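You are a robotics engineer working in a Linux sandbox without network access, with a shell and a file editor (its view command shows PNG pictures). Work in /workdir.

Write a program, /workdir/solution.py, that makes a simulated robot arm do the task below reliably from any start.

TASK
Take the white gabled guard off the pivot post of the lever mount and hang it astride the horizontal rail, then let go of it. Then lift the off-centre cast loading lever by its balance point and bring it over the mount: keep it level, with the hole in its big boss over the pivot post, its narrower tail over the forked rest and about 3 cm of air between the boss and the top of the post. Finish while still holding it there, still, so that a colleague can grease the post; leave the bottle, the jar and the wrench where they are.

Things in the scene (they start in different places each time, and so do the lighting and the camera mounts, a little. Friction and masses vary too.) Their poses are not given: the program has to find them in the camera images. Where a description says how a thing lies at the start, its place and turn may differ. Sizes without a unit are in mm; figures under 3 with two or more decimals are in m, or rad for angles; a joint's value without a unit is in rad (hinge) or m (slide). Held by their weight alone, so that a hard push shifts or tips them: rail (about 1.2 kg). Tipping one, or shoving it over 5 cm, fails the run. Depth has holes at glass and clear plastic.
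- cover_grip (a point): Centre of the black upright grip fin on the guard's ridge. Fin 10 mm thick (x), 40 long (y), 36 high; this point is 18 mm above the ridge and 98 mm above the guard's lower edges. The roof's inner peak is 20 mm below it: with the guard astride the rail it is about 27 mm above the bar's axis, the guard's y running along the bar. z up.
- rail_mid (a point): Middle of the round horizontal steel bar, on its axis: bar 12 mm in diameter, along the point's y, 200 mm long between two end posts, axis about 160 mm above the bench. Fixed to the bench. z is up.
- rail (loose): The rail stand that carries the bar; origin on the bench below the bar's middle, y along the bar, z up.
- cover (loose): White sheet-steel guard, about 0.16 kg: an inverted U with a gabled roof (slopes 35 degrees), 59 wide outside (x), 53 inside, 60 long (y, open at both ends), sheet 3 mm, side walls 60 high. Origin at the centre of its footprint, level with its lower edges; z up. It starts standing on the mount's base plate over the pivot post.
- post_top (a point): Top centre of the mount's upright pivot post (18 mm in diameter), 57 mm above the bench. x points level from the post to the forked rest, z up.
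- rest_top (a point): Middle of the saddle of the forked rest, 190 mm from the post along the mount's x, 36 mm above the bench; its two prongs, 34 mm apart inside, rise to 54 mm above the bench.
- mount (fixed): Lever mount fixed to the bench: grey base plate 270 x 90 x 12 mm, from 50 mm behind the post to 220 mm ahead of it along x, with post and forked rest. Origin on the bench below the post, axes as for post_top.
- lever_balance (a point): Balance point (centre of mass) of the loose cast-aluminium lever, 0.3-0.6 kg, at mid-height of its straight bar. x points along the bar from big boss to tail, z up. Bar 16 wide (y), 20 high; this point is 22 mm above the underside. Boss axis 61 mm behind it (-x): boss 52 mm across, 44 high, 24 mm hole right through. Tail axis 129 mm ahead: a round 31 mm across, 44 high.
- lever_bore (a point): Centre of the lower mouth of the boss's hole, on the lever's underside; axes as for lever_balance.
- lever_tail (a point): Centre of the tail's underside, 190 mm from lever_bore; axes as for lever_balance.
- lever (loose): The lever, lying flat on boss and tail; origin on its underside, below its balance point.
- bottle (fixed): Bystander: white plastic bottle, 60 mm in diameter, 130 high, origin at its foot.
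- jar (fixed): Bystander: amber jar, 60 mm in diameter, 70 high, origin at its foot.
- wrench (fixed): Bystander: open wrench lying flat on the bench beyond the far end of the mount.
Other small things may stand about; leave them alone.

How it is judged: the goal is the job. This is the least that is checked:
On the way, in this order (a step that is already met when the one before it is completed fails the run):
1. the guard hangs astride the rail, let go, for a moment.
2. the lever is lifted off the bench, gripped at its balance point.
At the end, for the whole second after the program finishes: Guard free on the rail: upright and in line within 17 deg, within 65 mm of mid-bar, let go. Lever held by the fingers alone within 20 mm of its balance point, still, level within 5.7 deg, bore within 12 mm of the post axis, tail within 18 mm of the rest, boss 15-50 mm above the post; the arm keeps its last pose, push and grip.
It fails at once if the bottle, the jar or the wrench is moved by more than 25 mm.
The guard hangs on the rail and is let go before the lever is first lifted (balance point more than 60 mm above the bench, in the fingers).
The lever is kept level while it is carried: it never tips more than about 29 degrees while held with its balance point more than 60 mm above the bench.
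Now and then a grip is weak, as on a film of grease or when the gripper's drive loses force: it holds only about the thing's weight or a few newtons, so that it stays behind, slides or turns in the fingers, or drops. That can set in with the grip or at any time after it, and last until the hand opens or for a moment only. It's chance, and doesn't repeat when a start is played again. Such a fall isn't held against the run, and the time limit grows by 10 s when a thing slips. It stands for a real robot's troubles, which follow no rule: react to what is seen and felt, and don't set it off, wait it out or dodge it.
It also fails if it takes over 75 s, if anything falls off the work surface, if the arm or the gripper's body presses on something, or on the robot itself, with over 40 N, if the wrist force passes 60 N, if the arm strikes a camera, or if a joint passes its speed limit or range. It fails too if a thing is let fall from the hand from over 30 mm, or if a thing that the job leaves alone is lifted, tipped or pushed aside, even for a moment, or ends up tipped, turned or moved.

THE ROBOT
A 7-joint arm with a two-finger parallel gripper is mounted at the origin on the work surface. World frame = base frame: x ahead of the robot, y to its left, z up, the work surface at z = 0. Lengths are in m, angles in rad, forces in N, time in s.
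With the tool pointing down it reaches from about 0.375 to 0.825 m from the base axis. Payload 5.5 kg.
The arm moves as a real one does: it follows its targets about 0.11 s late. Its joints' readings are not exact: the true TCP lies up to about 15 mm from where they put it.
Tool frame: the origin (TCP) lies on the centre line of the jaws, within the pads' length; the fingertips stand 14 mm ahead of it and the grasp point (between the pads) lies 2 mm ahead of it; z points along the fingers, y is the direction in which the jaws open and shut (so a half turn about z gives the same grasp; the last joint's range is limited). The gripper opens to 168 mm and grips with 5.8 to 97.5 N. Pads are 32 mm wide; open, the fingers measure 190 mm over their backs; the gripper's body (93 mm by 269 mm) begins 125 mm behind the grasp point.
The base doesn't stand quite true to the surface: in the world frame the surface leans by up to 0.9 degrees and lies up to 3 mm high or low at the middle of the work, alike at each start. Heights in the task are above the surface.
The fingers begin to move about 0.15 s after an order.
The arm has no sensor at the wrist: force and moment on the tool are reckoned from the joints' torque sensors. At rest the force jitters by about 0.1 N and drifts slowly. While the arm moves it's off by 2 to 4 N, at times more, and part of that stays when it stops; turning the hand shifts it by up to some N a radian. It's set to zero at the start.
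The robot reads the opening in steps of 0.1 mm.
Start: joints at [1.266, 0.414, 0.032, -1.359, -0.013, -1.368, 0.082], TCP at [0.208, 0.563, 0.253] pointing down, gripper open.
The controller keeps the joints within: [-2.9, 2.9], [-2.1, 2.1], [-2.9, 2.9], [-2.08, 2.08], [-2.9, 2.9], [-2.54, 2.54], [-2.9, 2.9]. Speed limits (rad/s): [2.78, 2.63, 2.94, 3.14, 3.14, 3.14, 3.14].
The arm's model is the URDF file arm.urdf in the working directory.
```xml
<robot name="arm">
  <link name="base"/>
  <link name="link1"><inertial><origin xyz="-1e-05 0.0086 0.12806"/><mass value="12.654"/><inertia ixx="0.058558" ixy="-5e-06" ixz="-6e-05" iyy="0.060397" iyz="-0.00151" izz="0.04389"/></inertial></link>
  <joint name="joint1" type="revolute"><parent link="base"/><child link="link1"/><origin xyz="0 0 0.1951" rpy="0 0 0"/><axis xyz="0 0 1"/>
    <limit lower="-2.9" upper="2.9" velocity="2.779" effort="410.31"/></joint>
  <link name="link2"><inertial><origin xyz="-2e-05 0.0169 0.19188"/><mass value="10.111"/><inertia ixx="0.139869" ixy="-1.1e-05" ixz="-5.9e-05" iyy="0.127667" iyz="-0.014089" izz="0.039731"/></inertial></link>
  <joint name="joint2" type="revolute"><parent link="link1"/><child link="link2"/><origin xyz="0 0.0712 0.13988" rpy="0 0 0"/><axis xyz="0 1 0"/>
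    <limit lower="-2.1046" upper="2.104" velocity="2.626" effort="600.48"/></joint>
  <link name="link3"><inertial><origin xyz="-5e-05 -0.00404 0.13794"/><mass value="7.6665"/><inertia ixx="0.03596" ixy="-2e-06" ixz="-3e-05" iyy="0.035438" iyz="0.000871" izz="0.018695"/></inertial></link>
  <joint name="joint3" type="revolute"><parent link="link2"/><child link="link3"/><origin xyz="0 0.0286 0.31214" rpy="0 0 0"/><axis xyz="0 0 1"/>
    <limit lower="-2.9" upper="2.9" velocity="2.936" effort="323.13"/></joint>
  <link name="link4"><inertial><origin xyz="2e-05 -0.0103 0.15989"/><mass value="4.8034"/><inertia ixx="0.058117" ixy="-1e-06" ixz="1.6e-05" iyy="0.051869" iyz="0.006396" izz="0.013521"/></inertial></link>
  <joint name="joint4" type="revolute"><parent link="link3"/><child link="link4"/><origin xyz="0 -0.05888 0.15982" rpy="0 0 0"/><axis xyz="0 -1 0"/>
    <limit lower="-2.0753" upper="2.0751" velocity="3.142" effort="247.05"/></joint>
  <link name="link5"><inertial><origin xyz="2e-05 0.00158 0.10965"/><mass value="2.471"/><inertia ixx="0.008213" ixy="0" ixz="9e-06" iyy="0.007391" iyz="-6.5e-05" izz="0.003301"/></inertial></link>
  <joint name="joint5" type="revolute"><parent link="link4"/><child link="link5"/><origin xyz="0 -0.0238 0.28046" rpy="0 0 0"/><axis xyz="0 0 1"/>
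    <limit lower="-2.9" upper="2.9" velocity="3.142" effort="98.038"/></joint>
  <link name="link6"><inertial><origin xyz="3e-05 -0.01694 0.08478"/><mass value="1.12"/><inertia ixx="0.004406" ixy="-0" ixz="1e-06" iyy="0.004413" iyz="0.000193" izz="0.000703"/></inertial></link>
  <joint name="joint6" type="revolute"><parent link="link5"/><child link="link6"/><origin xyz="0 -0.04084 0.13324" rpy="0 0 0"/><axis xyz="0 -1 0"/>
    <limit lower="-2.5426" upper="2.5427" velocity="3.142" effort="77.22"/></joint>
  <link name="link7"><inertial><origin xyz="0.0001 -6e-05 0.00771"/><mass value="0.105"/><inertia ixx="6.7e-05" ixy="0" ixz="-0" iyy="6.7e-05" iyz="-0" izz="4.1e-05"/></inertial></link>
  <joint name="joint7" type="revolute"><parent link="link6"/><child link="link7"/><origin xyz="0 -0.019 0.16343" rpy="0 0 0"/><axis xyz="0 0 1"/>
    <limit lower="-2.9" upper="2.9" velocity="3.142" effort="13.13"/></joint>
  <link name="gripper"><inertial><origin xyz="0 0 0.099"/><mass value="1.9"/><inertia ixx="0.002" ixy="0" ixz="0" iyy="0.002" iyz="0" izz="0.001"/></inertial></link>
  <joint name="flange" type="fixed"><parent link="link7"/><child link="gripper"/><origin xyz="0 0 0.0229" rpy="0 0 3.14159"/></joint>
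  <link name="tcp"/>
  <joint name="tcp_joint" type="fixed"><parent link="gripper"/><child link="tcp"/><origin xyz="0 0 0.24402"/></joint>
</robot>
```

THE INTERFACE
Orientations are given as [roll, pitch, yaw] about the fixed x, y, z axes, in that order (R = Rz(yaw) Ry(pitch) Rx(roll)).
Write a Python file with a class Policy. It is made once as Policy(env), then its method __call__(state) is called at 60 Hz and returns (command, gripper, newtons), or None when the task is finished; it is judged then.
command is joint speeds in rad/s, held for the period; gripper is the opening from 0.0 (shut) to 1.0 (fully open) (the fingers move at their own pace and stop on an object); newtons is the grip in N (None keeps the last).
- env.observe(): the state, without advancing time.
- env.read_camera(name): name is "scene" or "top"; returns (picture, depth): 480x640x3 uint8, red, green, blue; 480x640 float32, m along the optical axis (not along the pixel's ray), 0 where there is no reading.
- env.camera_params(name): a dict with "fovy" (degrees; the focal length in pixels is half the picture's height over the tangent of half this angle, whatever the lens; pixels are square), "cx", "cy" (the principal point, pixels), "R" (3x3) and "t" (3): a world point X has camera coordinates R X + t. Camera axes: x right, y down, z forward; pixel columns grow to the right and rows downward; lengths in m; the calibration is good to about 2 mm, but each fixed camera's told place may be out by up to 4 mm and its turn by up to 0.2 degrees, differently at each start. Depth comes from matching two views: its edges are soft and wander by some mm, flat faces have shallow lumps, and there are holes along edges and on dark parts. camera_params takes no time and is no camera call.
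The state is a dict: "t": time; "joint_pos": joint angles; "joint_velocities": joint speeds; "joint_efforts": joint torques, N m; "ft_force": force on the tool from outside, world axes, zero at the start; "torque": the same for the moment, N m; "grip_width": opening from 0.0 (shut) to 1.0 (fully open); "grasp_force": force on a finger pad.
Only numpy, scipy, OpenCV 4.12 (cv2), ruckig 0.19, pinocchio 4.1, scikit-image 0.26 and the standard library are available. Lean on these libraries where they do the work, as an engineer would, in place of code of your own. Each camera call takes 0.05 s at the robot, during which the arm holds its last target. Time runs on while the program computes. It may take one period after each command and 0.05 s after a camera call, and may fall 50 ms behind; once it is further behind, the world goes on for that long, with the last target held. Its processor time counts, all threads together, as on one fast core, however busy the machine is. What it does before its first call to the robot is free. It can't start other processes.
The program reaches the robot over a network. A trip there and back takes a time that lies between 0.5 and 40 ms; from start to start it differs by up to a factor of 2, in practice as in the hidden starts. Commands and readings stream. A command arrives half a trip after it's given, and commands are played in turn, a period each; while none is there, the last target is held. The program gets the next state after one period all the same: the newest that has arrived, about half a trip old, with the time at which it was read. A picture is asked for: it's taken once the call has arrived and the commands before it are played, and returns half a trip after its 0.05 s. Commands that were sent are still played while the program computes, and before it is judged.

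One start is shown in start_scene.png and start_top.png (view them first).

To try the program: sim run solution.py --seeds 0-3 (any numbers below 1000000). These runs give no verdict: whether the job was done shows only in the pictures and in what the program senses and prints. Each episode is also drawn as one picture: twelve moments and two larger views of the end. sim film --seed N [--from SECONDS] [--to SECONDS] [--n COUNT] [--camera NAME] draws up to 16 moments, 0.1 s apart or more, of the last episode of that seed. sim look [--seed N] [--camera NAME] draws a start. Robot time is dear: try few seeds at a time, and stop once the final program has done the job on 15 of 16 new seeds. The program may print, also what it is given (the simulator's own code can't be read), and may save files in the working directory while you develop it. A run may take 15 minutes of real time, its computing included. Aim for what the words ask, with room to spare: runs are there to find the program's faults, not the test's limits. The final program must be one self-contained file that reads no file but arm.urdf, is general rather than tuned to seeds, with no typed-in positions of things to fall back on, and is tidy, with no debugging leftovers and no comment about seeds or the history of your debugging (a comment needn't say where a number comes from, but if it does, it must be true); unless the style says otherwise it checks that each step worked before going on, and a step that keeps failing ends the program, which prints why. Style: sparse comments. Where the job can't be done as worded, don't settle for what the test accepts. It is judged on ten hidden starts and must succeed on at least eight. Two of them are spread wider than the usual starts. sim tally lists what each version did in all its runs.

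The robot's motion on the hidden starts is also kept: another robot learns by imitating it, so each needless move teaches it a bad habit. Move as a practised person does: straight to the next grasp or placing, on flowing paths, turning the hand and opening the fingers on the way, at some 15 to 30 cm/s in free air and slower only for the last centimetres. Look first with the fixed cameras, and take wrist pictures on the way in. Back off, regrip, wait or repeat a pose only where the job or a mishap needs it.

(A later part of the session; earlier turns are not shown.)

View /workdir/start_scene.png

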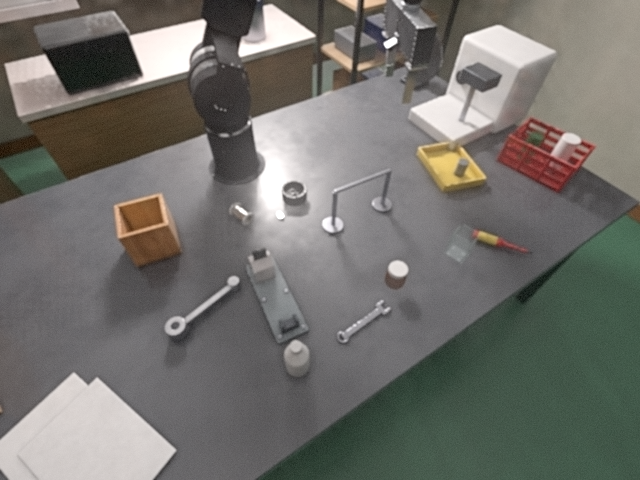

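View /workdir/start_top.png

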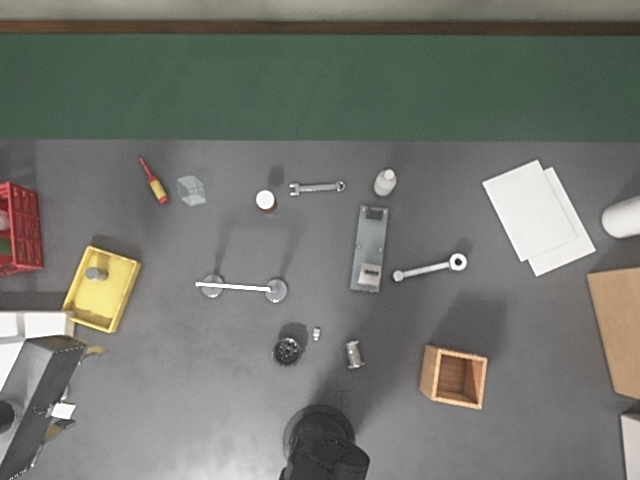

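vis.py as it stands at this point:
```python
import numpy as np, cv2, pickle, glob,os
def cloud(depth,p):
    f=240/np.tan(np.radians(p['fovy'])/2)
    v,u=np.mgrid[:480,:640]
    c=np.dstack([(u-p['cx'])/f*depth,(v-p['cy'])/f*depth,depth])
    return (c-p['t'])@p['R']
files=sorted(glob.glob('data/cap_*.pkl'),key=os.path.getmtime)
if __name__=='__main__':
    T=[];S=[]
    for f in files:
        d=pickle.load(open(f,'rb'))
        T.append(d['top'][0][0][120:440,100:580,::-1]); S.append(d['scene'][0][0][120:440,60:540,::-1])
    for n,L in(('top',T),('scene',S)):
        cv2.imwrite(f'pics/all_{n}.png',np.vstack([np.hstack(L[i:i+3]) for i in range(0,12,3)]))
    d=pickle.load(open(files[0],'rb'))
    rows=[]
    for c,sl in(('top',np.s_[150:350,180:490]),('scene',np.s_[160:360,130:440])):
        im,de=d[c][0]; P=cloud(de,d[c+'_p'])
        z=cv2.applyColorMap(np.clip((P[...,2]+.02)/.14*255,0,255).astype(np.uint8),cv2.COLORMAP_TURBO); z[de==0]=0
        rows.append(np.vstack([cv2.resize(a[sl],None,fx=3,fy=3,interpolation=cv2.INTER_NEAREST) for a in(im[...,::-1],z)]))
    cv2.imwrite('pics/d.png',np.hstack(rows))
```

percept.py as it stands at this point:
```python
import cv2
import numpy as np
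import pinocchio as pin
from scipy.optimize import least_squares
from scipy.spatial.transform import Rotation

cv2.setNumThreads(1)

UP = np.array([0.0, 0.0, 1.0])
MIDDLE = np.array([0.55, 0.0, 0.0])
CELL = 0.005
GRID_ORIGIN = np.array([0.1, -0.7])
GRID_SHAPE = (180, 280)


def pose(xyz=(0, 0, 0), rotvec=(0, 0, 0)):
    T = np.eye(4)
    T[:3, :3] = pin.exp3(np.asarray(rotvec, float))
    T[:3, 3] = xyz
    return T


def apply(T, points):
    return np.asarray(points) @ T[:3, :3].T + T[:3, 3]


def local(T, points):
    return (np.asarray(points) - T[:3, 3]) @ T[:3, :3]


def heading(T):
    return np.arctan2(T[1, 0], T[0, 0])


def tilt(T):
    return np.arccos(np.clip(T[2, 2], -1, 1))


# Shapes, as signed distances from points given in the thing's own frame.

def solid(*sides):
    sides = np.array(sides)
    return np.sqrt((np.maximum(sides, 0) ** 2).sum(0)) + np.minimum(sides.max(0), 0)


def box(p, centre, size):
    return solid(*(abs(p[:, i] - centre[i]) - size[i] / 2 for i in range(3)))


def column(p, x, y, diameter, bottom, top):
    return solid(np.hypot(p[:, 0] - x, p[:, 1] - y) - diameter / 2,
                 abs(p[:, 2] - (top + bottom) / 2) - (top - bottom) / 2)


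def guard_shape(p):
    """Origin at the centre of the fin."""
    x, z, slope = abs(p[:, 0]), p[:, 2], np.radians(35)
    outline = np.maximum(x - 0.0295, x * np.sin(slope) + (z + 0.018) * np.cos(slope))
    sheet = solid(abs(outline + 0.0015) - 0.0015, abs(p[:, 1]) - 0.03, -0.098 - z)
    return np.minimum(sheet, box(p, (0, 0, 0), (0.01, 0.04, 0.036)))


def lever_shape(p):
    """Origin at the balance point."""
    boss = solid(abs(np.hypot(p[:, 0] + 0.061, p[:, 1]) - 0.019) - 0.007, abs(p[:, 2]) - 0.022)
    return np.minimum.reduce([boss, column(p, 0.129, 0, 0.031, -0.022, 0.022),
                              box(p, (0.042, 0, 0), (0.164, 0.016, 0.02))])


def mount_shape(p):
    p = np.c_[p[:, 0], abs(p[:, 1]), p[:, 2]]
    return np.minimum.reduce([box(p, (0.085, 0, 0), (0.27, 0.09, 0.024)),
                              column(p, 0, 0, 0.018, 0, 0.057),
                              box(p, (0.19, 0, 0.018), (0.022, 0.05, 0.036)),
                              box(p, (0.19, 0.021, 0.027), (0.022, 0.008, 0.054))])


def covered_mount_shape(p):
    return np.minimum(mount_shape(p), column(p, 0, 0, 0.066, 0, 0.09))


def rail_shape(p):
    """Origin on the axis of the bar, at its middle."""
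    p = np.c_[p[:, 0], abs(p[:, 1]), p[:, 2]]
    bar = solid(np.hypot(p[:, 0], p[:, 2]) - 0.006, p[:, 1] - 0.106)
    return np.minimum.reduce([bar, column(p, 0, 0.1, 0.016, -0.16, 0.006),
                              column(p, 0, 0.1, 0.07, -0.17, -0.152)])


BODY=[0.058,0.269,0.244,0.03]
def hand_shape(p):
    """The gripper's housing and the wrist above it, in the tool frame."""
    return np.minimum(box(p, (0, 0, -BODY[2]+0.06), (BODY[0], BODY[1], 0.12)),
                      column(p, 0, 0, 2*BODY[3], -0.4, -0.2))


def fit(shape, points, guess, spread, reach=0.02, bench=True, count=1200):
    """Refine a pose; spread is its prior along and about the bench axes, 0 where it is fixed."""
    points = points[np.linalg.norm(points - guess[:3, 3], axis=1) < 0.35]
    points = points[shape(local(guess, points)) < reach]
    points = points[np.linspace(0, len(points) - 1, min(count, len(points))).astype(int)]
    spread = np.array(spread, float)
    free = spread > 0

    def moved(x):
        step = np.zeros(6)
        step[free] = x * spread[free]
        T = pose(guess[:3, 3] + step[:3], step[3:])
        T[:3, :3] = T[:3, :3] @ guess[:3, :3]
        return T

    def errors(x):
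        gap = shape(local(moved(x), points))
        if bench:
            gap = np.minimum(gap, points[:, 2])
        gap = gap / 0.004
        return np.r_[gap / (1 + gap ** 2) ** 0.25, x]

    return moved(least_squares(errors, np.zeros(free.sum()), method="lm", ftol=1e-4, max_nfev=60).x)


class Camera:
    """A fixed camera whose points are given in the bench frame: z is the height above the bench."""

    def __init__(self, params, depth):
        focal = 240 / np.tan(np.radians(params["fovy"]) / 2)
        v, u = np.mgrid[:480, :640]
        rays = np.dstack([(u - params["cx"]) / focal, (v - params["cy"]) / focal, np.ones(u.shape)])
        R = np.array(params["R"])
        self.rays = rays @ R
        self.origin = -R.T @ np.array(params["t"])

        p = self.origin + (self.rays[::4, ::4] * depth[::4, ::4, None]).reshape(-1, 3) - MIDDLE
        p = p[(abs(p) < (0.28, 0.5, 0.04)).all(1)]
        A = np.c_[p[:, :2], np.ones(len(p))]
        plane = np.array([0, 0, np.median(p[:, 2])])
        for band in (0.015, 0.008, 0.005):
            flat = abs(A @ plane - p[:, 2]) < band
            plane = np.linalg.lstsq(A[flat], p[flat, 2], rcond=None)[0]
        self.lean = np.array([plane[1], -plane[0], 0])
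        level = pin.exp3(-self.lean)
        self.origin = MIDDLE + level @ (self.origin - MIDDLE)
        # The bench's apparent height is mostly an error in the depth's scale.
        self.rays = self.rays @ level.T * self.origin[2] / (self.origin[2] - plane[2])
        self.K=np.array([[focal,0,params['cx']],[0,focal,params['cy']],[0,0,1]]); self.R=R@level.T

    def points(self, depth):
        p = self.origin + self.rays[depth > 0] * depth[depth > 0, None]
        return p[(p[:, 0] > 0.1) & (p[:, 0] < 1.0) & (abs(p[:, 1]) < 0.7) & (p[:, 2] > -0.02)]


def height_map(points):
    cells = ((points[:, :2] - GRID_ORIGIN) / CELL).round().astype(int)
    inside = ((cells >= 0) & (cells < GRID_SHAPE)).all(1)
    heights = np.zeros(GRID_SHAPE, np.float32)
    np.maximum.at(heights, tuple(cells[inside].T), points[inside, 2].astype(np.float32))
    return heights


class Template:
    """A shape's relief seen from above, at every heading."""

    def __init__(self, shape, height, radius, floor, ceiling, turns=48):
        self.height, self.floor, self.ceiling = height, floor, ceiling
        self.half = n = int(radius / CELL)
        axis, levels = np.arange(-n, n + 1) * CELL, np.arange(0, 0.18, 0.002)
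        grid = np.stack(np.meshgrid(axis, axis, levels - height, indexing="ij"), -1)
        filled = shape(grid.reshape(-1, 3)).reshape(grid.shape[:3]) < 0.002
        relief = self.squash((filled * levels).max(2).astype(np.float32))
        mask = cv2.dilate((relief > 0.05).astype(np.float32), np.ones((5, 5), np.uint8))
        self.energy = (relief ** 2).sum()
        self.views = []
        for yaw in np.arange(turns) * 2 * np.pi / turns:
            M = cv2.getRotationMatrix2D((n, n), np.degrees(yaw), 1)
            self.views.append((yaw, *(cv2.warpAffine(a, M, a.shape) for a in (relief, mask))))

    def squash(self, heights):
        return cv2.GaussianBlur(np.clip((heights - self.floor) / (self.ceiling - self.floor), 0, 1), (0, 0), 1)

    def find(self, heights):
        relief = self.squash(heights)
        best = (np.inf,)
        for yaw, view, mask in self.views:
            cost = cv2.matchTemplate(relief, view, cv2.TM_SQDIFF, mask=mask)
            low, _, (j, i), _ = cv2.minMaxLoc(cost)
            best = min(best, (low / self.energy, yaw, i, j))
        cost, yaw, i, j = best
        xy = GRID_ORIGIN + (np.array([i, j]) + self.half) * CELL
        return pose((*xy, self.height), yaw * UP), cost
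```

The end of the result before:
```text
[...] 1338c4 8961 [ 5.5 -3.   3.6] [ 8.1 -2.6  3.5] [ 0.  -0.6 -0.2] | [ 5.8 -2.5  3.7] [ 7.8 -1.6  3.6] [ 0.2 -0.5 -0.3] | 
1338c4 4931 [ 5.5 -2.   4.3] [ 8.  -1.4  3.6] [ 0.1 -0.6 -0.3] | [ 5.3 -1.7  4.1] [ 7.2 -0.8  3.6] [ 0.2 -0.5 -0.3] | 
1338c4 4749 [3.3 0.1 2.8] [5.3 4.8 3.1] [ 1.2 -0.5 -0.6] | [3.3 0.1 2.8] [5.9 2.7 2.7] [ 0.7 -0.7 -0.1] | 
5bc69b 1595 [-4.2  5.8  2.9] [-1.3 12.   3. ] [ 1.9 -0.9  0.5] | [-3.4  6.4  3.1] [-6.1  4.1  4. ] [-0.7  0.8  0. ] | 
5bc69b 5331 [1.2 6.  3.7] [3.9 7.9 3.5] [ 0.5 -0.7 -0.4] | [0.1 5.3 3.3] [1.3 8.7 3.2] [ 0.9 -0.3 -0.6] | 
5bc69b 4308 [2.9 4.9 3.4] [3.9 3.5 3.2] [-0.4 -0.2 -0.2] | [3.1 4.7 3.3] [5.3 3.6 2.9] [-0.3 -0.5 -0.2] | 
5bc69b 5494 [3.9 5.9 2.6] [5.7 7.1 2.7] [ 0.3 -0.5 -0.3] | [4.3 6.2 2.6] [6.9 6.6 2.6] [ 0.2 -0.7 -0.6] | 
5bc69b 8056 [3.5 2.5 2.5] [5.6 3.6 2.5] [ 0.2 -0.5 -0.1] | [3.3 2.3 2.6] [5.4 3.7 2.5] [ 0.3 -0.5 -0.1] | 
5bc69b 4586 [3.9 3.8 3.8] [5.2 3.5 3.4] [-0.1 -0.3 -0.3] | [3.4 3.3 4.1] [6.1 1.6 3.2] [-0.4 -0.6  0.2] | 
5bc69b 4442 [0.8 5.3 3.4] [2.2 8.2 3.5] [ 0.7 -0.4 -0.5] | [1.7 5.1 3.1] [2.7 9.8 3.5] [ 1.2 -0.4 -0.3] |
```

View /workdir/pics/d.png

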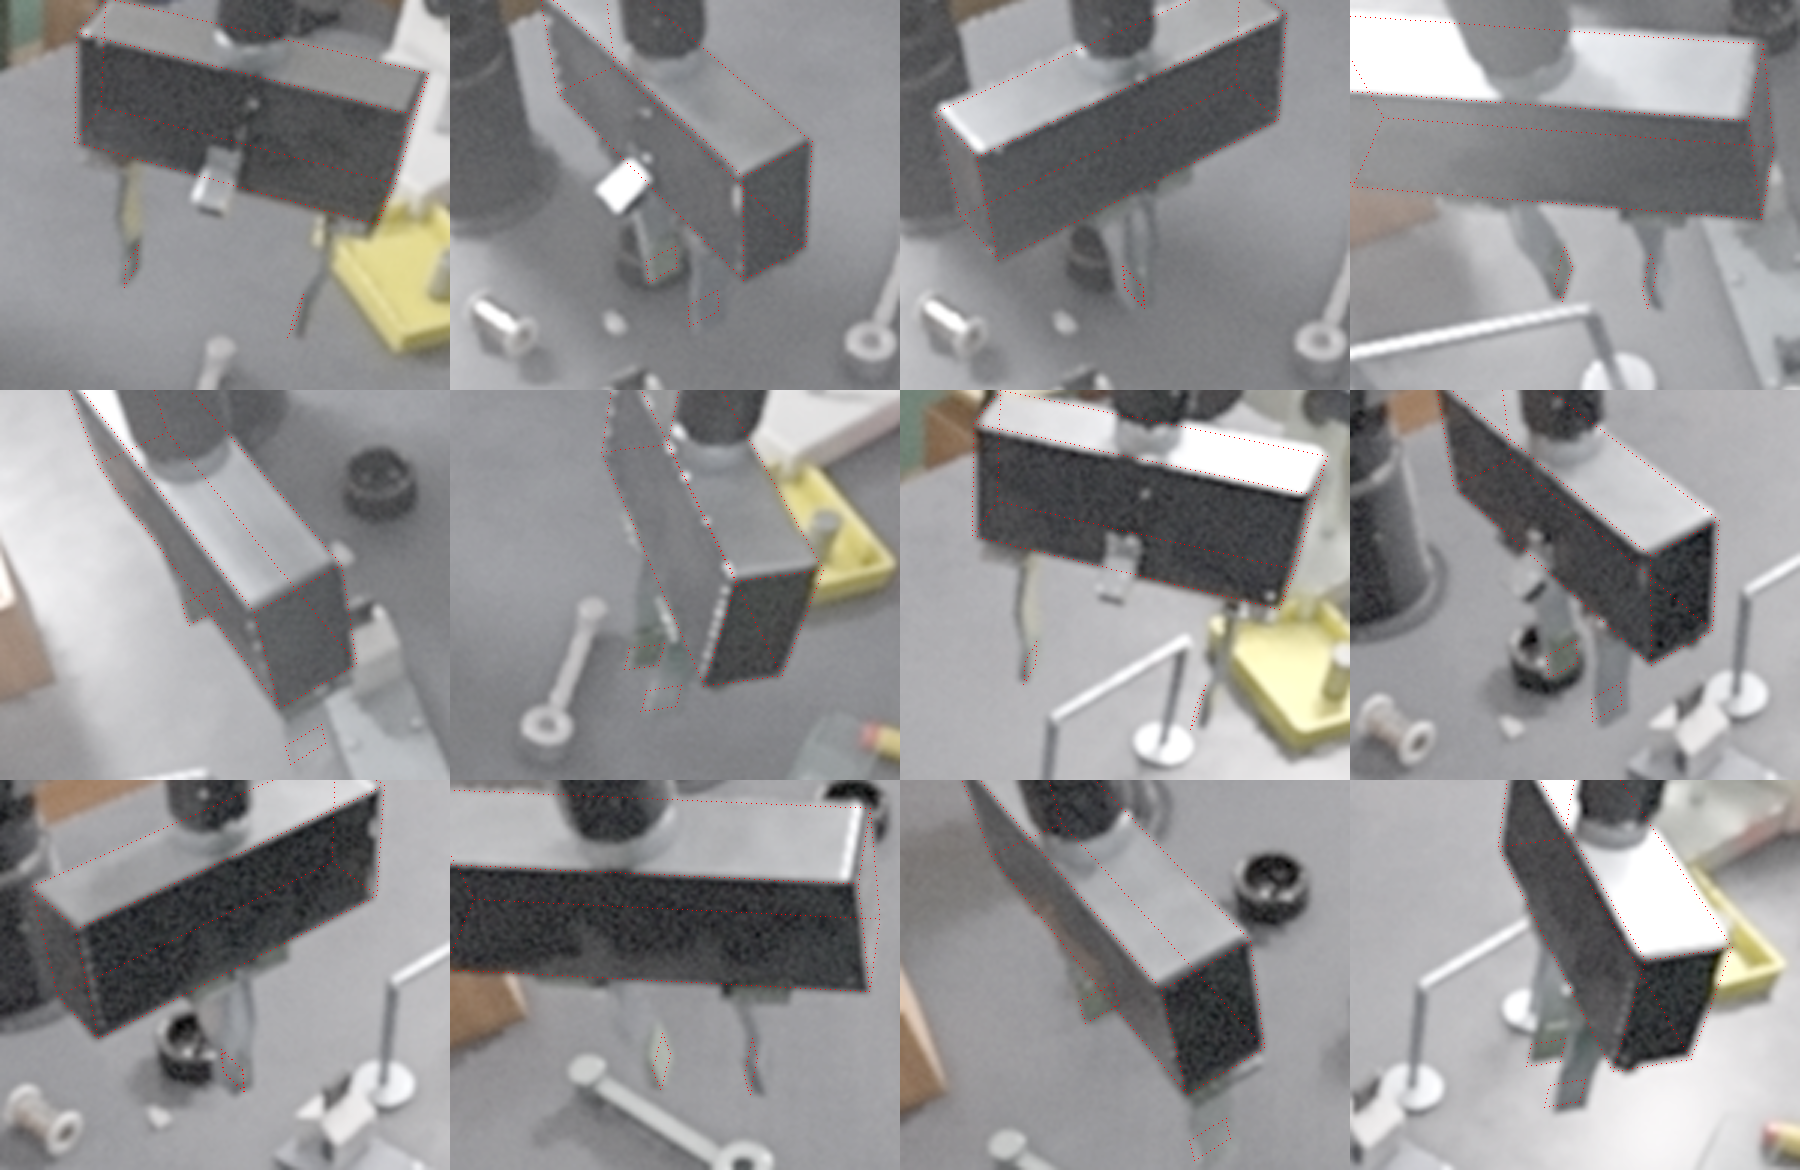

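```bash
cd /workdir; cat > solution.py <<'E'
"""Hang the guard on the rail, then hold the lever over the pivot post.

All poses are 4x4 matrices in the bench frame as the scene camera sees it. The same camera
measures the gripper's housing before each grasp or placing, which removes the arm's error.
"""
import cv2
import numpy as np
import pinocchio as pin
from ruckig import InputParameter, Ruckig, Trajectory
from scipy import fft
from scipy.optimize import least_squares

cv2.setNumThreads(1)

DT = 1 / 60
UP = np.array([0.0, 0.0, 1.0])
MIDDLE = np.array([0.55, 0.0, 0.0])
CELL, GRID_ORIGIN, GRID_SHAPE = 0.005, np.array([0.1, -0.72]), (180, 288)
JOINT_LIMITS = np.array([2.9, 2.1, 2.9, 2.08, 2.9, 2.54, 2.9])
STROKE = 0.168
HOUSING_TOP = 0.246
CLEARANCE = 0.018
ATTEMPTS = 4

SLIDE = (0.02, 0.02, 0, 0, 0, 0.2)
FREE = (0.02, 0.02, 0.02, 0.3, 0.3, 0.3)


class Failure(Exception):
    pass


def pose(xyz=(0, 0, 0), rotvec=(0, 0, 0)):
    T = np.eye(4)
    T[:3, :3] = pin.exp3(np.asarray(rotvec, float))
    T[:3, 3] = xyz
    return T


def apply(T, points):
    return np.asarray(points) @ T[:3, :3].T + T[:3, 3]


def local(T, points):
    return (np.asarray(points) - T[:3, 3]) @ T[:3, :3]


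def between(A, B):
    return np.linalg.inv(A) @ B


def raised(T, height):
    return pose(height * UP) @ T


def angle(T):
    return np.linalg.norm(pin.log3(T[:3, :3]))


def tilt(T):
    return np.arccos(np.clip(T[2, 2], -1, 1))


def wrap(a):
    return (a + np.pi) % (2 * np.pi) - np.pi


HALF_TURN = pose(rotvec=np.pi * UP)


# Shapes are signed distances from points given in the thing's own frame.

def solid(*sides):
    sides = np.array(sides)
    return np.sqrt((np.maximum(sides, 0) ** 2).sum(0)) + np.minimum(sides.max(0), 0)


def box(p, centre, size):
    return solid(*(abs(p[:, i] - centre[i]) - size[i] / 2 for i in range(3)))


def column(p, x, y, diameter, bottom, top):
    return solid(np.hypot(p[:, 0] - x, p[:, 1] - y) - diameter / 2,
                 abs(p[:, 2] - (top + bottom) / 2) - (top - bottom) / 2)


def mirrored(p):
    return np.c_[p[:, 0], abs(p[:, 1]), p[:, 2]]


def guard_shape(p):
    """Origin at the centre of the fin."""
    x, z, slope = abs(p[:, 0]), p[:, 2], np.radians(35)
    outline = np.maximum(x - 0.0295, x * np.sin(slope) + (z + 0.018) * np.cos(slope))
    sheet = solid(abs(outline + 0.0015) - 0.0015, abs(p[:, 1]) - 0.03, -0.098 - z)
    return np.minimum(sheet, box(p, (0, 0, 0), (0.01, 0.04, 0.036)))


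def lever_shape(p):
    """Origin at the balance point."""
    boss = solid(abs(np.hypot(p[:, 0] + 0.061, p[:, 1]) - 0.019) - 0.007, abs(p[:, 2]) - 0.022)
    return np.minimum.reduce([boss, column(p, 0.129, 0, 0.031, -0.022, 0.022),
                              box(p, (0.042, 0, 0), (0.164, 0.016, 0.02))])


def mount_shape(p):
    p = mirrored(p)
    return np.minimum.reduce([box(p, (0.085, 0, 0), (0.27, 0.09, 0.024)),
                              column(p, 0, 0, 0.018, 0, 0.057),
                              box(p, (0.19, 0, 0.018), (0.022, 0.05, 0.036)),
                              box(p, (0.19, 0.021, 0.027), (0.022, 0.008, 0.054))])


def covered_mount_shape(p):
    return np.minimum(mount_shape(p), column(p, 0, 0, 0.066, 0, 0.09))


def rail_shape(p):
    """Origin on the axis of the bar, at its middle."""
    p = mirrored(p)
    bar = solid(np.hypot(p[:, 0], p[:, 2]) - 0.006, p[:, 1] - 0.1)
    return np.minimum.reduce([bar, column(p, 0, 0.1, 0.016, -0.16, 0.01),
                              column(p, 0, 0.1, 0.07, -0.16, -0.152)])


def housing_shape(p):
    """The gripper's housing and the wrist above it; tool axes, origin on the housing's top."""
    return np.minimum(box(p, (0, 0, 0.05), (0.058, 0.269, 0.1)), column(p, 0, 0, 0.058, -0.15, 0.05))


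def lattice(low, high, step):
    axes = [np.linspace(a, b, int(np.ceil((b - a) / step)) + 1) for a, b in zip(low, high)]
    return np.stack(np.meshgrid(*axes, indexing="ij"), -1).reshape(-1, 3)


def hand_points(opening):
    """Points on the fingers and the housing's underside, in the tool frame."""
    finger = np.vstack([lattice((-0.016, 0, -0.03), (0.016, 0.011, 0.014), 0.012),
                        lattice((-0.02, 0.02, -0.12), (0.02, 0.02, -0.04), 0.02)]) + (0, opening / 2, 0)
    return np.vstack([finger, finger * (1, -1, 1),
                      lattice((-0.03, -0.135, -0.123), (0.03, 0.135, -0.123), 0.02),
                      lattice((-0.064, -0.015, -0.135), (-0.045, 0.015, -0.135), 0.02)])


def fit(shape, points, guess, spread, reach=0.02, count=1200):
    """Refine a pose; spread is its prior along and about the bench axes, 0 where it is fixed."""
    points = points[(abs(points - guess[:3, 3]) < 0.26).all(1)]
    points = points[shape(local(guess, points)) < reach]
    points = points[np.linspace(0, len(points) - 1, min(count, len(points))).astype(int)]
    spread = np.array(spread, float)
    free = spread > 0

    def moved(x):
        step = np.zeros(6)
        step[free] = x * spread[free]
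        T = pose(guess[:3, 3] + step[:3], step[3:])
        T[:3, :3] = T[:3, :3] @ guess[:3, :3]
        return T

    def errors(x):
        gap = np.minimum(shape(local(moved(x), points)), points[:, 2]) / 0.004
        return np.r_[gap / (1 + gap ** 2) ** 0.25, x]

    return moved(least_squares(errors, np.zeros(free.sum()), method="lm", ftol=1e-4, max_nfev=80).x)


def cells(points):
    ij = ((points[..., :2] - GRID_ORIGIN) / CELL).round().astype(int)
    return ij[..., 0].clip(0, GRID_SHAPE[0] - 1), ij[..., 1].clip(0, GRID_SHAPE[1] - 1)


def height_map(points):
    heights = np.zeros(GRID_SHAPE, np.float32)
    np.maximum.at(heights, cells(points), points[:, 2].astype(np.float32))
    return heights


def widen(heights, margin):
    size = 2 * round(margin / CELL) + 1
    return cv2.dilate(heights, cv2.getStructuringElement(cv2.MORPH_ELLIPSE, (size, size)))


class Template:
    """A shape's relief from above at every heading, matched to a height map by least squares."""

    def __init__(self, shape, height, floor, ceiling, border, turns):
        self.height, self.floor, self.ceiling = height, floor, ceiling
        n = 50
        axis, levels = np.arange(-n, n + 1) * CELL, np.arange(0, 0.18, 0.003)
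        grid = np.stack(np.meshgrid(axis, axis, levels - height, indexing="ij"), -1)
        filled = shape(grid.reshape(-1, 3)).reshape(grid.shape[:3]) < 0.002
        relief = self.squash((filled * levels).max(2).astype(np.float32))
        mask = widen((relief > 0.05).astype(np.float32), border)
        self.energy = (relief ** 2).sum()
        self.views = []
        for yaw in turns:
            M = cv2.getRotationMatrix2D((n, n), np.degrees(yaw), 1)
            turned = [cv2.warpAffine(a, M, GRID_SHAPE[::-1]) for a in (relief, mask)]
            self.views.append((yaw, *(fft.rfft2(np.roll(a, (-n, -n), (0, 1))).conj() for a in turned)))

    def squash(self, heights):
        relief = np.clip((heights - self.floor) / (self.ceiling - self.floor), 0, 1)
        return cv2.GaussianBlur(relief, (0, 0), 1)

    def find(self, heights, name, centre, near, far):
        """The best pose whose origin lies between near and far from centre."""
        relief = self.squash(heights)
        plain, squared = fft.rfft2(relief), fft.rfft2(relief ** 2)
        xy = GRID_ORIGIN + np.indices(GRID_SHAPE).transpose(1, 2, 0) * CELL
        distance = np.linalg.norm(xy - centre, axis=2)
        allowed = ((distance >= near) & (distance < far) & (xy[..., 0] > 0.25)).astype(np.uint8)
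        found = []
        for yaw, view, mask in self.views:
            low, _, (j, i), _ = cv2.minMaxLoc(fft.irfft2(squared * mask - 2 * plain * view), allowed)
            found.append((1 + low / self.energy, yaw, i, j))
        mismatch, yaw, i, j = min(found)
        self.mismatch = mismatch
        if mismatch > 0.8:
            raise Failure(f"the {name} is not to be seen")
        return pose((*xy[i, j], self.height), yaw * UP)


class Thing:
    def __init__(self, name, shape, low, high):
        self.name, self.shape = name, shape
        points = lattice(low, high, 0.004)
        self.skin = points[abs(shape(points)) < 0.002]
        self.hull = self.skin[np.unique((self.skin / 0.012).round(), axis=0, return_index=True)[1]]
        self.pose = None

    def distance(self, points, T=None):
        return self.shape(local(self.pose if T is None else T, points))

    def without(self, points, margin=0.012):
        near = np.flatnonzero((abs(points - self.pose[:3, 3]) < 0.25).all(1))
        return np.delete(points, near[self.distance(points[near]) < margin], axis=0)


class Camera:
    """A fixed camera whose points are given in the bench frame: z is the height above the bench."""

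    def __init__(self, env, name):
        self.env, self.name = env, name
        params = env.camera_params(name)
        focal = 240 / np.tan(np.radians(params["fovy"]) / 2)
        R = np.array(params["R"])
        self.origin = -R.T @ np.array(params["t"])
        self.matrix = np.array([[focal, 0, params["cx"]], [0, focal, params["cy"]], [0, 0, 1]]) @ R
        self.lean = self.depth = self.picture = None

    def shoot(self):
        self.picture, self.depth = self.env.read_camera(self.name)

    def level(self):
        p = self.points(step=4) - MIDDLE
        p = p[(abs(p) < (0.28, 0.5, 0.04)).all(1)]
        A = np.c_[p[:, :2], np.ones(len(p))]
        plane = np.array([0, 0, np.median(p[:, 2])])
        for band in (0.015, 0.008, 0.005):
            flat = abs(A @ plane - p[:, 2]) < band
            plane = np.linalg.lstsq(A[flat], p[flat, 2], rcond=None)[0]
        self.lean = np.array([plane[1], -plane[0], 0])
        R = pin.exp3(self.lean)
        self.origin = MIDDLE + (self.origin - MIDDLE) @ R
        # The bench's apparent height is treated as an error in the depth's scale.
        self.matrix = self.matrix @ R * (1 - plane[2] / self.origin[2])

    def project(self, points):
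        x = (points - self.origin) @ self.matrix.T
        return x[:, :2] / x[:, 2:], x[:, 2]

    def points(self, around=None, radius=0.0, step=1, crisp=False):
        """The last picture's points; crisp leaves out those smeared across edges."""
        low, high = (0, 0), (640, 480)
        if around is not None:
            uv, _ = self.project(lattice(around - radius, around + radius, 3 * radius))
            low, high = np.maximum(uv.min(0), 0).astype(int), np.maximum(uv.max(0), 1).astype(int)
        depth = self.depth
        if crisp:
            jump = cv2.morphologyEx(depth, cv2.MORPH_GRADIENT, np.ones((3, 3), np.uint8))
            depth = np.where(jump < 0.03, depth, 0)
        depth = depth[low[1]:high[1]:step, low[0]:high[0]:step]
        v, u = np.nonzero(depth)
        d = depth[v, u]
        p = np.linalg.inv(self.matrix) @ np.array([(u * step + low[0]) * d, (v * step + low[1]) * d, d])
        p += self.origin[:, None]
        return p.T[(p[0] > 0.1) & (p[0] < 0.99) & (abs(p[1]) < 0.71) & (p[2] > -0.04)]


def profile(distance, speed, acceleration):
    """Progress from 0 to 1, one value per period, of a jerk-limited move."""
    if distance < 1e-5:
        return np.ones(1)
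    inp, trajectory = InputParameter(1), Trajectory(1)
    inp.target_position, inp.max_velocity = [distance], [speed]
    inp.max_acceleration, inp.max_jerk = [acceleration], [6 * acceleration]
    Ruckig(1).calculate(inp, trajectory)
    times = np.minimum(np.arange(1, trajectory.duration / DT + 1) * DT, trajectory.duration)
    return np.array([trajectory.at_time(t)[0][0] for t in times]) / distance


class Arm:
    """Kinematics in the bench frame. Joint 3, which swivels the elbow, is chosen and not solved for."""

    def __init__(self):
        self.model = pin.buildModelFromUrdf("arm.urdf")
        self.data = self.model.createData()
        self.tcp = self.model.getFrameId("tcp")
        self.base = np.eye(4)

    def forward(self, q):
        pin.framesForwardKinematics(self.model, self.data, np.asarray(q))
        return self.base @ self.data.oMf[self.tcp].homogeneous

    def inverse(self, T, q, swivel, rounds=3):
        q = q.copy()
        q[2] = swivel
        for _ in range(rounds):
            error = between(self.forward(q), T)
            J = pin.computeFrameJacobian(self.model, self.data, q, self.tcp, pin.LOCAL)
            J[:, 2] = 0
            step = J.T @ np.linalg.solve(J @ J.T + 1e-5 * np.eye(6), np.r_[error[:3, 3], pin.log3(error[:3, :3])])
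            q += step / max(1, abs(step).max() / 0.5)
        return q

    def posture(self, T, home):
        """Joints for a pose, with the elbow swivelled only as far as the last joint's range demands."""
        azimuth = np.arctan2(T[1, 3], T[0, 3])
        q = np.array([azimuth, 0.5, 0, -1.5, 0, -1.1, wrap(azimuth - np.arctan2(T[1, 0], T[0, 0]))])
        for swivel in home + np.array([0, 0.2, -0.2, 0.4, -0.4, 0.6, -0.6, 0.8, -0.8, 1, -1, 1.2, -1.2]):
            q = self.inverse(T, q, swivel, 7)
            q[6] = wrap(q[6])
            reached = np.allclose(self.forward(q), T, atol=1e-3)
            if reached and (abs(q) < JOINT_LIMITS - (0.1, 0.1, 0.1, 0.025, 0.1, 0.1, 0.12)).all():
                return q
        return None


class Policy:
    def __init__(self, env):
        self.arm = Arm()
        self.guard = Thing("guard", guard_shape, (-0.03, -0.03, -0.098), (0.03, 0.03, 0.018))
        self.lever = Thing("lever", lever_shape, (-0.087, -0.026, -0.022), (0.145, 0.026, 0.022))
        self.mount = Thing("mount", mount_shape, (-0.05, -0.045, 0), (0.22, 0.045, 0.057))
        self.rail = Thing("rail", rail_shape, (-0.035, -0.135, -0.16), (0.035, 0.135, 0.01))
        self.things = (self.guard, self.lever, self.mount, self.rail)
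        turns = np.radians(np.arange(0, 360, 7.5))
        self.templates = {
            self.mount: Template(covered_mount_shape, 0, 0.003, 0.025, 0.01, turns),
            self.lever: Template(lever_shape, 0.022, 0.01, 0.06, 0.01, turns),
            self.rail: Template(rail_shape, 0.16, 0.09, 0.15, 0.03, turns[:24]),
            self.guard: Template(guard_shape, 0.11, 0.06, 0.13, 0.01, turns[:24]),
        }
        self.env = env
        self.scene, self.top = Camera(env, "scene"), Camera(env, "top")
        self.state = env.observe()
        self.q = np.array(self.state["joint_pos"])
        self.home_swivel = self.q[2]
        self.opening, self.force = STROKE, 40.0
        self.held = self.grip = self.clutter = None
        self.script = self.job()

    def __call__(self, state):
        self.state = state
        try:
            speeds = next(self.script)
        except StopIteration:
            return None
        except Failure as why:
            print(f"Stopped: {why}.")
            return None
        return speeds, self.opening / STROKE, self.force

    # Seeing

    def survey(self):
        cameras = (self.scene, self.top)
        for camera in cameras:
            camera.shoot()
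        for camera in cameras:
            camera.level()
        self.arm.base = pose(MIDDLE, -(self.scene.lean + self.top.lean) / 2) @ pose(-MIDDLE)
        oblique, above = (camera.points() for camera in cameras)
        heights = height_map(np.vstack([above, self.scene.points(crisp=True)]))
        for thing in (self.mount, self.lever, self.rail):
            thing.pose = self.templates[thing].find(heights, thing.name, (0, 0), 0.33, 0.87)
        self.guard.pose = self.templates[self.guard].find(heights, "guard", self.mount.pose[:2, 3], 0, 0.04)

        oblique, above = (p[p[:, 2] > -0.008] for p in (oblique, above))
        seen = {}
        for thing in self.things:
            spread = (0.02, 0.02, 0.004, 0, 0, 0.2) if thing is self.rail else SLIDE
            seen[thing] = []
            for p in (oblique, above):
                p = p[(abs(p - thing.pose[:3, 3]) < 0.25).all(1)]
                if thing is self.mount:
                    p = self.guard.without(p)
                elif thing is self.guard:
                    p = p[p[:, 2] > 0.03]
                seen[thing].append(fit(thing.shape, p, thing.pose, spread))
        shift = np.mean([(a - b)[:3, 3] for a, b in seen.values()], axis=0) * (1, 1, 0)
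        self.top.origin += shift
        for thing, (a, b) in seen.items():
            step = between(a, pose(shift) @ b)
            thing.pose = a @ pose(step[:3, 3] / 2, pin.log3(step[:3, :3]) / 2)

        clutter = np.vstack([camera.points(crisp=True) for camera in cameras])
        clutter = clutter[(clutter[:, 2] > 0.012) & (clutter[:, 2] < 0.35)]
        clutter = clutter[box(local(self.hand(), clutter), (0, 0, -0.1), (0.2, 0.34, 0.3)) > 0]
        for thing in self.things:
            clutter = thing.without(clutter, 0.018)
        self.clutter = height_map(clutter)

    def hand(self):
        return self.arm.forward(self.state["joint_pos"])

    def look(self):
        """Take a picture and correct the arm's base by where the housing is seen."""
        self.scene.shoot()
        self.state = self.env.observe()
        expected = self.hand() @ pose(-HOUSING_TOP * UP)
        points = self.scene.points(expected[:3, 3], 0.15, step=2)
        points = points[abs(local(expected, points)[:, 2]) < 0.085]
        seen = fit(housing_shape, points, expected, (0.01, 0.01, 0.01, 0, 0, 0), reach=0.025, count=800)
        if (abs(housing_shape(local(seen, points))) < 0.005).sum() < 200:
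            raise Failure("the gripper is not to be seen where its joints put it")
        self.arm.base = seen @ np.linalg.inv(expected) @ self.arm.base

    def obstacles(self, but=None):
        known = [apply(t.pose, t.skin) for t in self.things if t is not self.held and t is not but]
        return np.maximum(self.clutter, height_map(np.vstack(known)))

    # Moving

    def wait(self, seconds):
        for _ in range(round(seconds / DT)):
            yield np.zeros(7)

    def step(self, T, swivel):
        q = self.arm.inverse(T, self.q, swivel)
        if (abs(q) > JOINT_LIMITS - 0.01).any() or abs(q - self.q).max() > 2.5 * DT:
            raise Failure("the move leaves the joints' range or speed")
        speeds, self.q = (q - self.q) / DT, q
        return speeds

    def glide(self, goal, speed=0.08):
        """A short straight move."""
        start = self.arm.forward(self.q)
        step = between(start, goal)
        length = max(np.linalg.norm(step[:3, 3]), 0.15 * angle(step))
        for s in profile(length, speed, 0.6):
            yield self.step(start @ pose(s * step[:3, 3], s * pin.log3(step[:3, :3])), self.q[2])

    def travel(self, goal, opening=None):
        """Rise, cross and descend in one flowing move, as low as the things under it allow."""
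        start, q0 = self.arm.forward(self.q), self.q
        q1 = self.arm.posture(goal, self.home_swivel)
        if q1 is None:
            raise Failure("the place is out of reach")
        relative = goal[:3, :3] @ start[:3, :3].T
        rough = (q1 - q0) @ (1, 0, 1, 0, 0, 0, -1)
        turn = np.arctan2(relative[1, 0] - relative[0, 1], relative[0, 0] + relative[1, 1])
        turn = rough + wrap(turn - rough)
        lean = pin.log3(pin.exp3(-turn * UP) @ relative)
        a, b = start[:3, 3], goal[:3, 3]
        middle = (a + b) / 2 * (1, 1, 0)
        inner = min(0.45, np.hypot(*a[:2]), np.hypot(*b[:2]))
        bow = middle * max(0, inner / np.linalg.norm(middle) - 1)

        def along(s, z):
            T = pose(a + s * (b - a) + 4 * s * (1 - s) * bow)
            T[:3, :3] = pin.exp3(s * turn * UP) @ pin.exp3(s * lean) @ start[:3, :3]
            T[2, 3] = z
            return T

        if opening is not None:
            self.opening = opening
        body = hand_points(self.opening)
        if self.held:
            body = np.vstack([body, apply(self.grip, self.held.hull)])
        heights = widen(self.obstacles(), 0.02)
        length = max(np.linalg.norm((b - a)[:2]), 0.2 * abs(turn), 0.35 * np.linalg.norm(lean),
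                     0.3 * abs(q1[2] - q0[2]))
        cross = profile(length, 0.28, 0.7)
        ticks = np.arange(0, len(cross), 3)
        swept = np.array([apply(along(s, 0), body) for s in cross[ticks]])
        floor = (heights[cells(swept)] - swept[..., 2]).max(1) + CLEARANCE
        peak = max(floor.max(), a[2], b[2])
        rise, fall = profile(peak - a[2], 0.2, 0.9), profile(peak - b[2], 0.2, 0.7)
        # Each phase starts as early as the floor permits; the first and last 3 mm across are free.
        aside = (cross[ticks] * length > 0.003) & ((1 - cross[ticks]) * length > 0.003)
        risen = np.searchsorted(a[2] + rise * (peak - a[2]), floor - 1e-6)
        fallen = np.searchsorted(fall * (peak - b[2]), peak - floor + 1e-6)
        cross_at = (risen - ticks)[aside].max(initial=0)
        fall_at = (cross_at + ticks - fallen)[aside & (floor > b[2])].max(initial=0)
        fall_at = max(fall_at, len(rise) - 6, cross_at + len(cross) - len(fall))

        def at(progress, tick):
            return 0.0 if tick < 0 else progress[min(tick, len(progress) - 1)]

        for tick in range(fall_at + len(fall)):
            s = at(cross, tick - cross_at)
            z = a[2] + at(rise, tick) * (peak - a[2]) - at(fall, tick - fall_at) * (peak - b[2])
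            yield self.step(along(s, z), q0[2] + s * (q1[2] - q0[2]))

    def easiest(self, plans):
        """Of (first pose, second pose) pairs, the reachable one that turns the joints least."""
        best, least = None, np.inf
        for plan in plans:
            postures = [self.arm.posture(T, self.home_swivel) for T in plan]
            if all(q is not None for q in postures):
                cost = (abs(np.diff([self.q, *postures], axis=0)) @ (1, 1, 3, 1, 1, 1, 1)).sum()
                if cost < least:
                    best, least = plan, cost
        if best is None:
            raise Failure("no grasp is within reach")
        return best

    # Grasping

    def gap(self):
        return self.state["grip_width"] * STROKE

    def close(self):
        self.opening = 0.0
        for _ in range(90):
            yield np.zeros(7)
            if self.state["grasp_force"] > 0.6 * self.force:
                break

    def release(self):
        self.opening = self.gap() + 0.035
        self.held = None
        for _ in range(60):
            yield np.zeros(7)
            if self.gap() > self.opening - 0.022:
                break

    def pick(self, thing, grasp):
        yield from self.travel(raised(grasp, 0.045), 0.05)
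        self.look()
        yield from self.glide(grasp)
        yield from self.close()
        self.held, self.grip = thing, between(self.hand(), thing.pose)

    def job(self):
        self.survey()
        down = pose(0.002 * UP, (np.pi, 0, 0))
        hung = raised(self.rail.pose, 0.031)
        grips = [pose(rotvec=a * UP) @ down for a in (np.pi / 2, -np.pi / 2)]
        grasp, place = self.easiest([(self.guard.pose @ g, hung @ h) for g in grips for h in grips])
        yield from self.pick(self.guard, grasp)
        yield from self.travel(raised(place, 0.09))
        self.look()
        yield from self.glide(place, 0.15)
        self.guard.pose = hung
        yield from self.release()
        self.force = 60.0
        over = self.mount.pose @ pose((0.061, 0, 0.109))
        grasp, place = self.easiest([(self.lever.pose @ g, over @ g) for g in (down, HALF_TURN @ down)])
        yield from self.pick(self.lever, grasp)
        yield from self.travel(place)
        self.look()
        yield from self.glide(place)
        yield from self.wait(0.3)
        self.look()
E
cat > devtail.py <<'E'


import pickle, hashlib, time
_P=Policy
class Policy(_P):
    def __init__(s,env):
        s.rec={'log':[],'shots':[]}
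        super().__init__(env)
        s.rec['params']={c:env.camera_params(c) for c in('top','scene')}
    def snap(s,tag):
        s.rec['shots'].append(dict(tag=tag,t=s.state['t'],state=s.state,hand=s.hand(),base=s.arm.base.copy(),held=s.held and s.held.name,grip=s.grip,clutter=s.clutter,
            poses={t.name:t.pose for t in s.things},cams={c.name:{k:(v.copy() if k=='origin' else v) for k,v in vars(c).items() if k!='env'} for c in(s.scene,s.top)}))
    def survey(s):
        super().survey(); s.snap('survey')
    def look(s,*a,**k):
        b=s.arm.base; r=super().look(*a,**k); s.snap('look')
        print(f"look t={s.state['t']:.2f} dE",np.round((s.hand()-b@np.linalg.inv(s.arm.base)@s.hand())[:3,3]*1e3,1)); return r
    def __call__(s,st):
        try: r=super().__call__(st)
        except Exception:
            import traceback; print(traceback.format_exc()); r=None
        s.rec['log'].append((st,s.q.copy(),s.opening,s.held and s.held.name,s.arm.forward(s.q)[:3,3]))
        if r is None:
            h=hashlib.md5(np.asarray(s.rec['params']['top']['t']).tobytes()).hexdigest()[:6]
            print('id',h); pickle.dump(s.rec,open(f'/workdir/data/run_{h}.pkl','wb'))
        return r
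E
cat > fake.py <<'E'
# offline dry run on captured first pictures (no simulator time)
import sys,pickle,time,numpy as np,solution as S
from vis import files
class Env:
    def __init__(s,d): s.d=d; s.st=dict(d['state'])
    def observe(s): return s.st
    def read_camera(s,c): return s.d[c][0]
    def camera_params(s,c): return s.d[c+'_p']
np.set_printoptions(precision=2,suppress=True,linewidth=190)
for f in files:
    e=Env(pickle.load(open(f,'rb'))); P=S.Policy(e); P.look=lambda *a,**k:None
    n=0;ts=[];Q=[]
    while 1:
        t=time.time(); r=P(e.st); ts.append(time.time()-t)
        if r is None: break
        e.st=dict(e.st,joint_pos=P.q,grip_width=max(r[1],.07),grasp_force=60*(r[1]==0)); n+=1; Q.append(P.q)
    Q=np.array(Q)
    print(f[-10:-4],n/60,np.sort(ts)[::-1][:5],np.array([t.mismatch for t in P.templates.values()]),'rail',P.rail.pose[:3,3],'qmax',abs(Q).max(0),'v',abs(np.diff(Q,axis=0)).max()*60)
E
OMP_NUM_THREADS=1 python3 fake.py
```

```text
1338c4 13.783333333333333 [0.17 0.01 0.   0.   0.  ] [0.15 0.2  0.27 0.06] rail [0.43 0.34 0.16] qmax [1.27 0.62 0.83 1.9  0.31 1.42 2.74] v 0.9470874105495941
4e0cbc 13.833333333333334 [0.18 0.   0.   0.   0.  ] [0.12 0.15 0.33 0.08] rail [ 0.53 -0.36  0.16] qmax [1.27 0.56 0.03 1.92 0.03 1.5  1.7 ] v 1.0621237720418586
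640c0b 13.716666666666667 [0.17 0.01 0.   0.   0.  ] [0.11 0.08 0.17 0.05] rail [ 0.47 -0.37  0.16] qmax [1.27 0.7  0.03 1.92 0.04 1.45 2.15] v 1.1903636935892337
860be6 11.933333333333334 [0.16 0.   0.   0.   0.  ] [0.1  0.12 0.34 0.06] rail [ 0.39 -0.22  0.16] qmax [1.27 0.64 0.03 2.   0.03 1.37 2.71] v 1.571522661307494
d90341 13.216666666666667 [0.18 0.   0.   0.   0.  ] [0.13 0.17 0.28 0.05] rail [0.57 0.19 0.16] qmax [1.27 0.58 0.63 1.91 0.23 1.46 2.76] v 0.8958773707441914
5bc69b 14.016666666666667 [0.17 0.01 0.   0.   0.  ] [0.13 0.09 0.28 0.08] rail [ 0.48 -0.34  0.16] qmax [1.27 0.48 0.43 1.97 0.18 1.45 2.75] v 0.8053287553817856
480708 12.95 [0.17 0.   0.   0.   0.  ] [0.12 0.06 0.19 0.08] rail [ 0.54 -0.29  0.16] qmax [1.27 0.56 0.03 1.88 0.03 1.47 2.78] v 0.9177353560896062
fe5d12 14.45 [0.18 0.   0.   0.   0.  ] [0.13 0.14 0.3  0.06] rail [0.47 0.32 0.16] qmax [1.27 0.62 0.03 1.83 0.04 1.43 2.75] v 1.160990338273096
7602e2 13.533333333333333 [0.16 0.01 0.   0.   0.  ] [0.13 0.09 0.32 0.09] rail [ 0.45 -0.37  0.16] qmax [1.27 0.64 0.03 1.96 0.03 1.43 1.95] v 1.8401166659659984
45ec62 13.7 [0.17 0.01 0.   0.   0.  ] [0.11 0.13 0.59 0.07] rail [ 0.26 -0.32  0.16] qmax [1.27 0.59 0.03 1.98 0.03 1.37 2.62] v 1.7042028498375894
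7e8373 12.933333333333334 [0.17 0.   0.   0.   0.  ] [0.11 0.1  0.28 0.07] rail [0.47 0.31 0.16] qmax [1.27 0.72 0.03 1.96 0.04 1.43 2.39] v 1.0549941373153393
0aa331 14.25 [0.16 0.01 0.   0.   0.  ] [0.12 0.11 0.29 0.07] rail [0.51 0.4  0.16] qmax [1.27 0.57 0.03 2.03 0.04 1.52 1.02] v 0.730997566813722
```

```bash
cd /workdir; python3 - <<'E'
s=open('solution.py').read()
s=s.replace('''        heights = height_map(np.vstack([above, self.scene.points(crisp=True)]))
        for thing in (self.mount, self.lever, self.rail):
            thing.pose = self.templates[thing].find(heights, thing.name, (0, 0), 0.33, 0.87)
''','''        crisp = np.vstack([camera.points(crisp=True) for camera in cameras])
        heights = height_map(np.vstack([above, crisp]))
        walls = widen(height_map(crisp[abs(crisp[:, 2] - 0.075) < 0.035]), 0.015) > 0
        spans = np.where(walls, 0, height_map(np.vstack([above, oblique])))
        for thing, relief in ((self.mount, heights), (self.lever, heights), (self.rail, spans)):
            thing.pose = self.templates[thing].find(relief, thing.name, (0, 0), 0.33, 0.87)
''')
s=s.replace('''        clutter = np.vstack([camera.points(crisp=True) for camera in cameras])
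        clutter = clutter[(clutter[:, 2] > 0.012) & (clutter[:, 2] < 0.35)]
''','''        clutter = crisp[(crisp[:, 2] > 0.012) & (crisp[:, 2] < 0.35)]
''')
s=s.replace('''def rail_shape(p):
    """Origin on the axis of the bar, at its middle."""
    p = mirrored(p)
    bar = solid(np.hypot(p[:, 0], p[:, 2]) - 0.006, p[:, 1] - 0.1)
    return np.minimum.reduce([bar, column(p, 0, 0.1, 0.016, -0.16, 0.01),
''','''def bar_shape(p):
    return solid(np.hypot(p[:, 0], p[:, 2]) - 0.006, abs(p[:, 1]) - 0.09)


def rail_shape(p):
    """Origin on the axis of the bar, at its middle."""
    p = mirrored(p)
    return np.minimum.reduce([bar_shape(p), column(p, 0, 0.1, 0.016, -0.16, 0.01),
''')
s=s.replace("Template(rail_shape, 0.16, 0.09, 0.15, 0.03,","Template(bar_shape, 0.16, 0.12, 0.15, 0.03,")
open('solution.py','w').write(s)
E
OMP_NUM_THREADS=1 python3 fake.py | cut -c1-110
```

```text
1338c4 13.783333333333333 [0.18 0.01 0.   0.   0.  ] [0.15 0.2  0.31 0.06] rail [0.43 0.34 0.16] qmax [1.27 0.
4e0cbc 13.833333333333334 [0.18 0.   0.   0.   0.  ] [0.12 0.15 0.29 0.08] rail [ 0.53 -0.36  0.16] qmax [1.27
640c0b 13.7 [0.18 0.01 0.   0.   0.  ] [0.11 0.08 0.13 0.05] rail [ 0.47 -0.37  0.16] qmax [1.27 0.7  0.03 1.9
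860be6 11.933333333333334 [0.17 0.   0.   0.   0.  ] [0.1  0.12 0.2  0.06] rail [ 0.39 -0.22  0.16] qmax [1.27
d90341 13.233333333333333 [0.19 0.   0.   0.   0.  ] [0.13 0.17 0.49 0.05] rail [0.57 0.18 0.16] qmax [1.27 0.
5bc69b 14.033333333333333 [0.19 0.   0.   0.   0.  ] [0.13 0.09 0.29 0.08] rail [ 0.48 -0.35  0.16] qmax [1.27
480708 12.933333333333334 [0.18 0.   0.   0.   0.  ] [0.12 0.06 0.13 0.08] rail [ 0.54 -0.29  0.16] qmax [1.27
fe5d12 14.516666666666667 [0.18 0.   0.   0.   0.  ] [0.13 0.14 0.49 0.06] rail [0.47 0.32 0.16] qmax [1.27 0.
7602e2 13.5 [0.18 0.01 0.   0.   0.  ] [0.13 0.09 0.22 0.09] rail [ 0.45 -0.36  0.16] qmax [1.27 0.63 0.03 1.9
45ec62 12.683333333333334 [0.19 0.01 0.   0.   0.  ] [0.11 0.13 0.23 0.07] rail [ 0.5  -0.22  0.16] qmax [1.27
7e8373 12.933333333333334 [0.19 0.   0.   0.   0.  ] [0.11 0.1  0.33 0.07] rail [0.47 0.31 0.16] qmax [1.27 0.
0aa331 14.25 [0.19 0.01 0.   0.   0.  ] [0.12 0.11 0.34 0.07] rail [0.51 0.4  0.16] qmax [1.27 0.57 0.03 2.03
```

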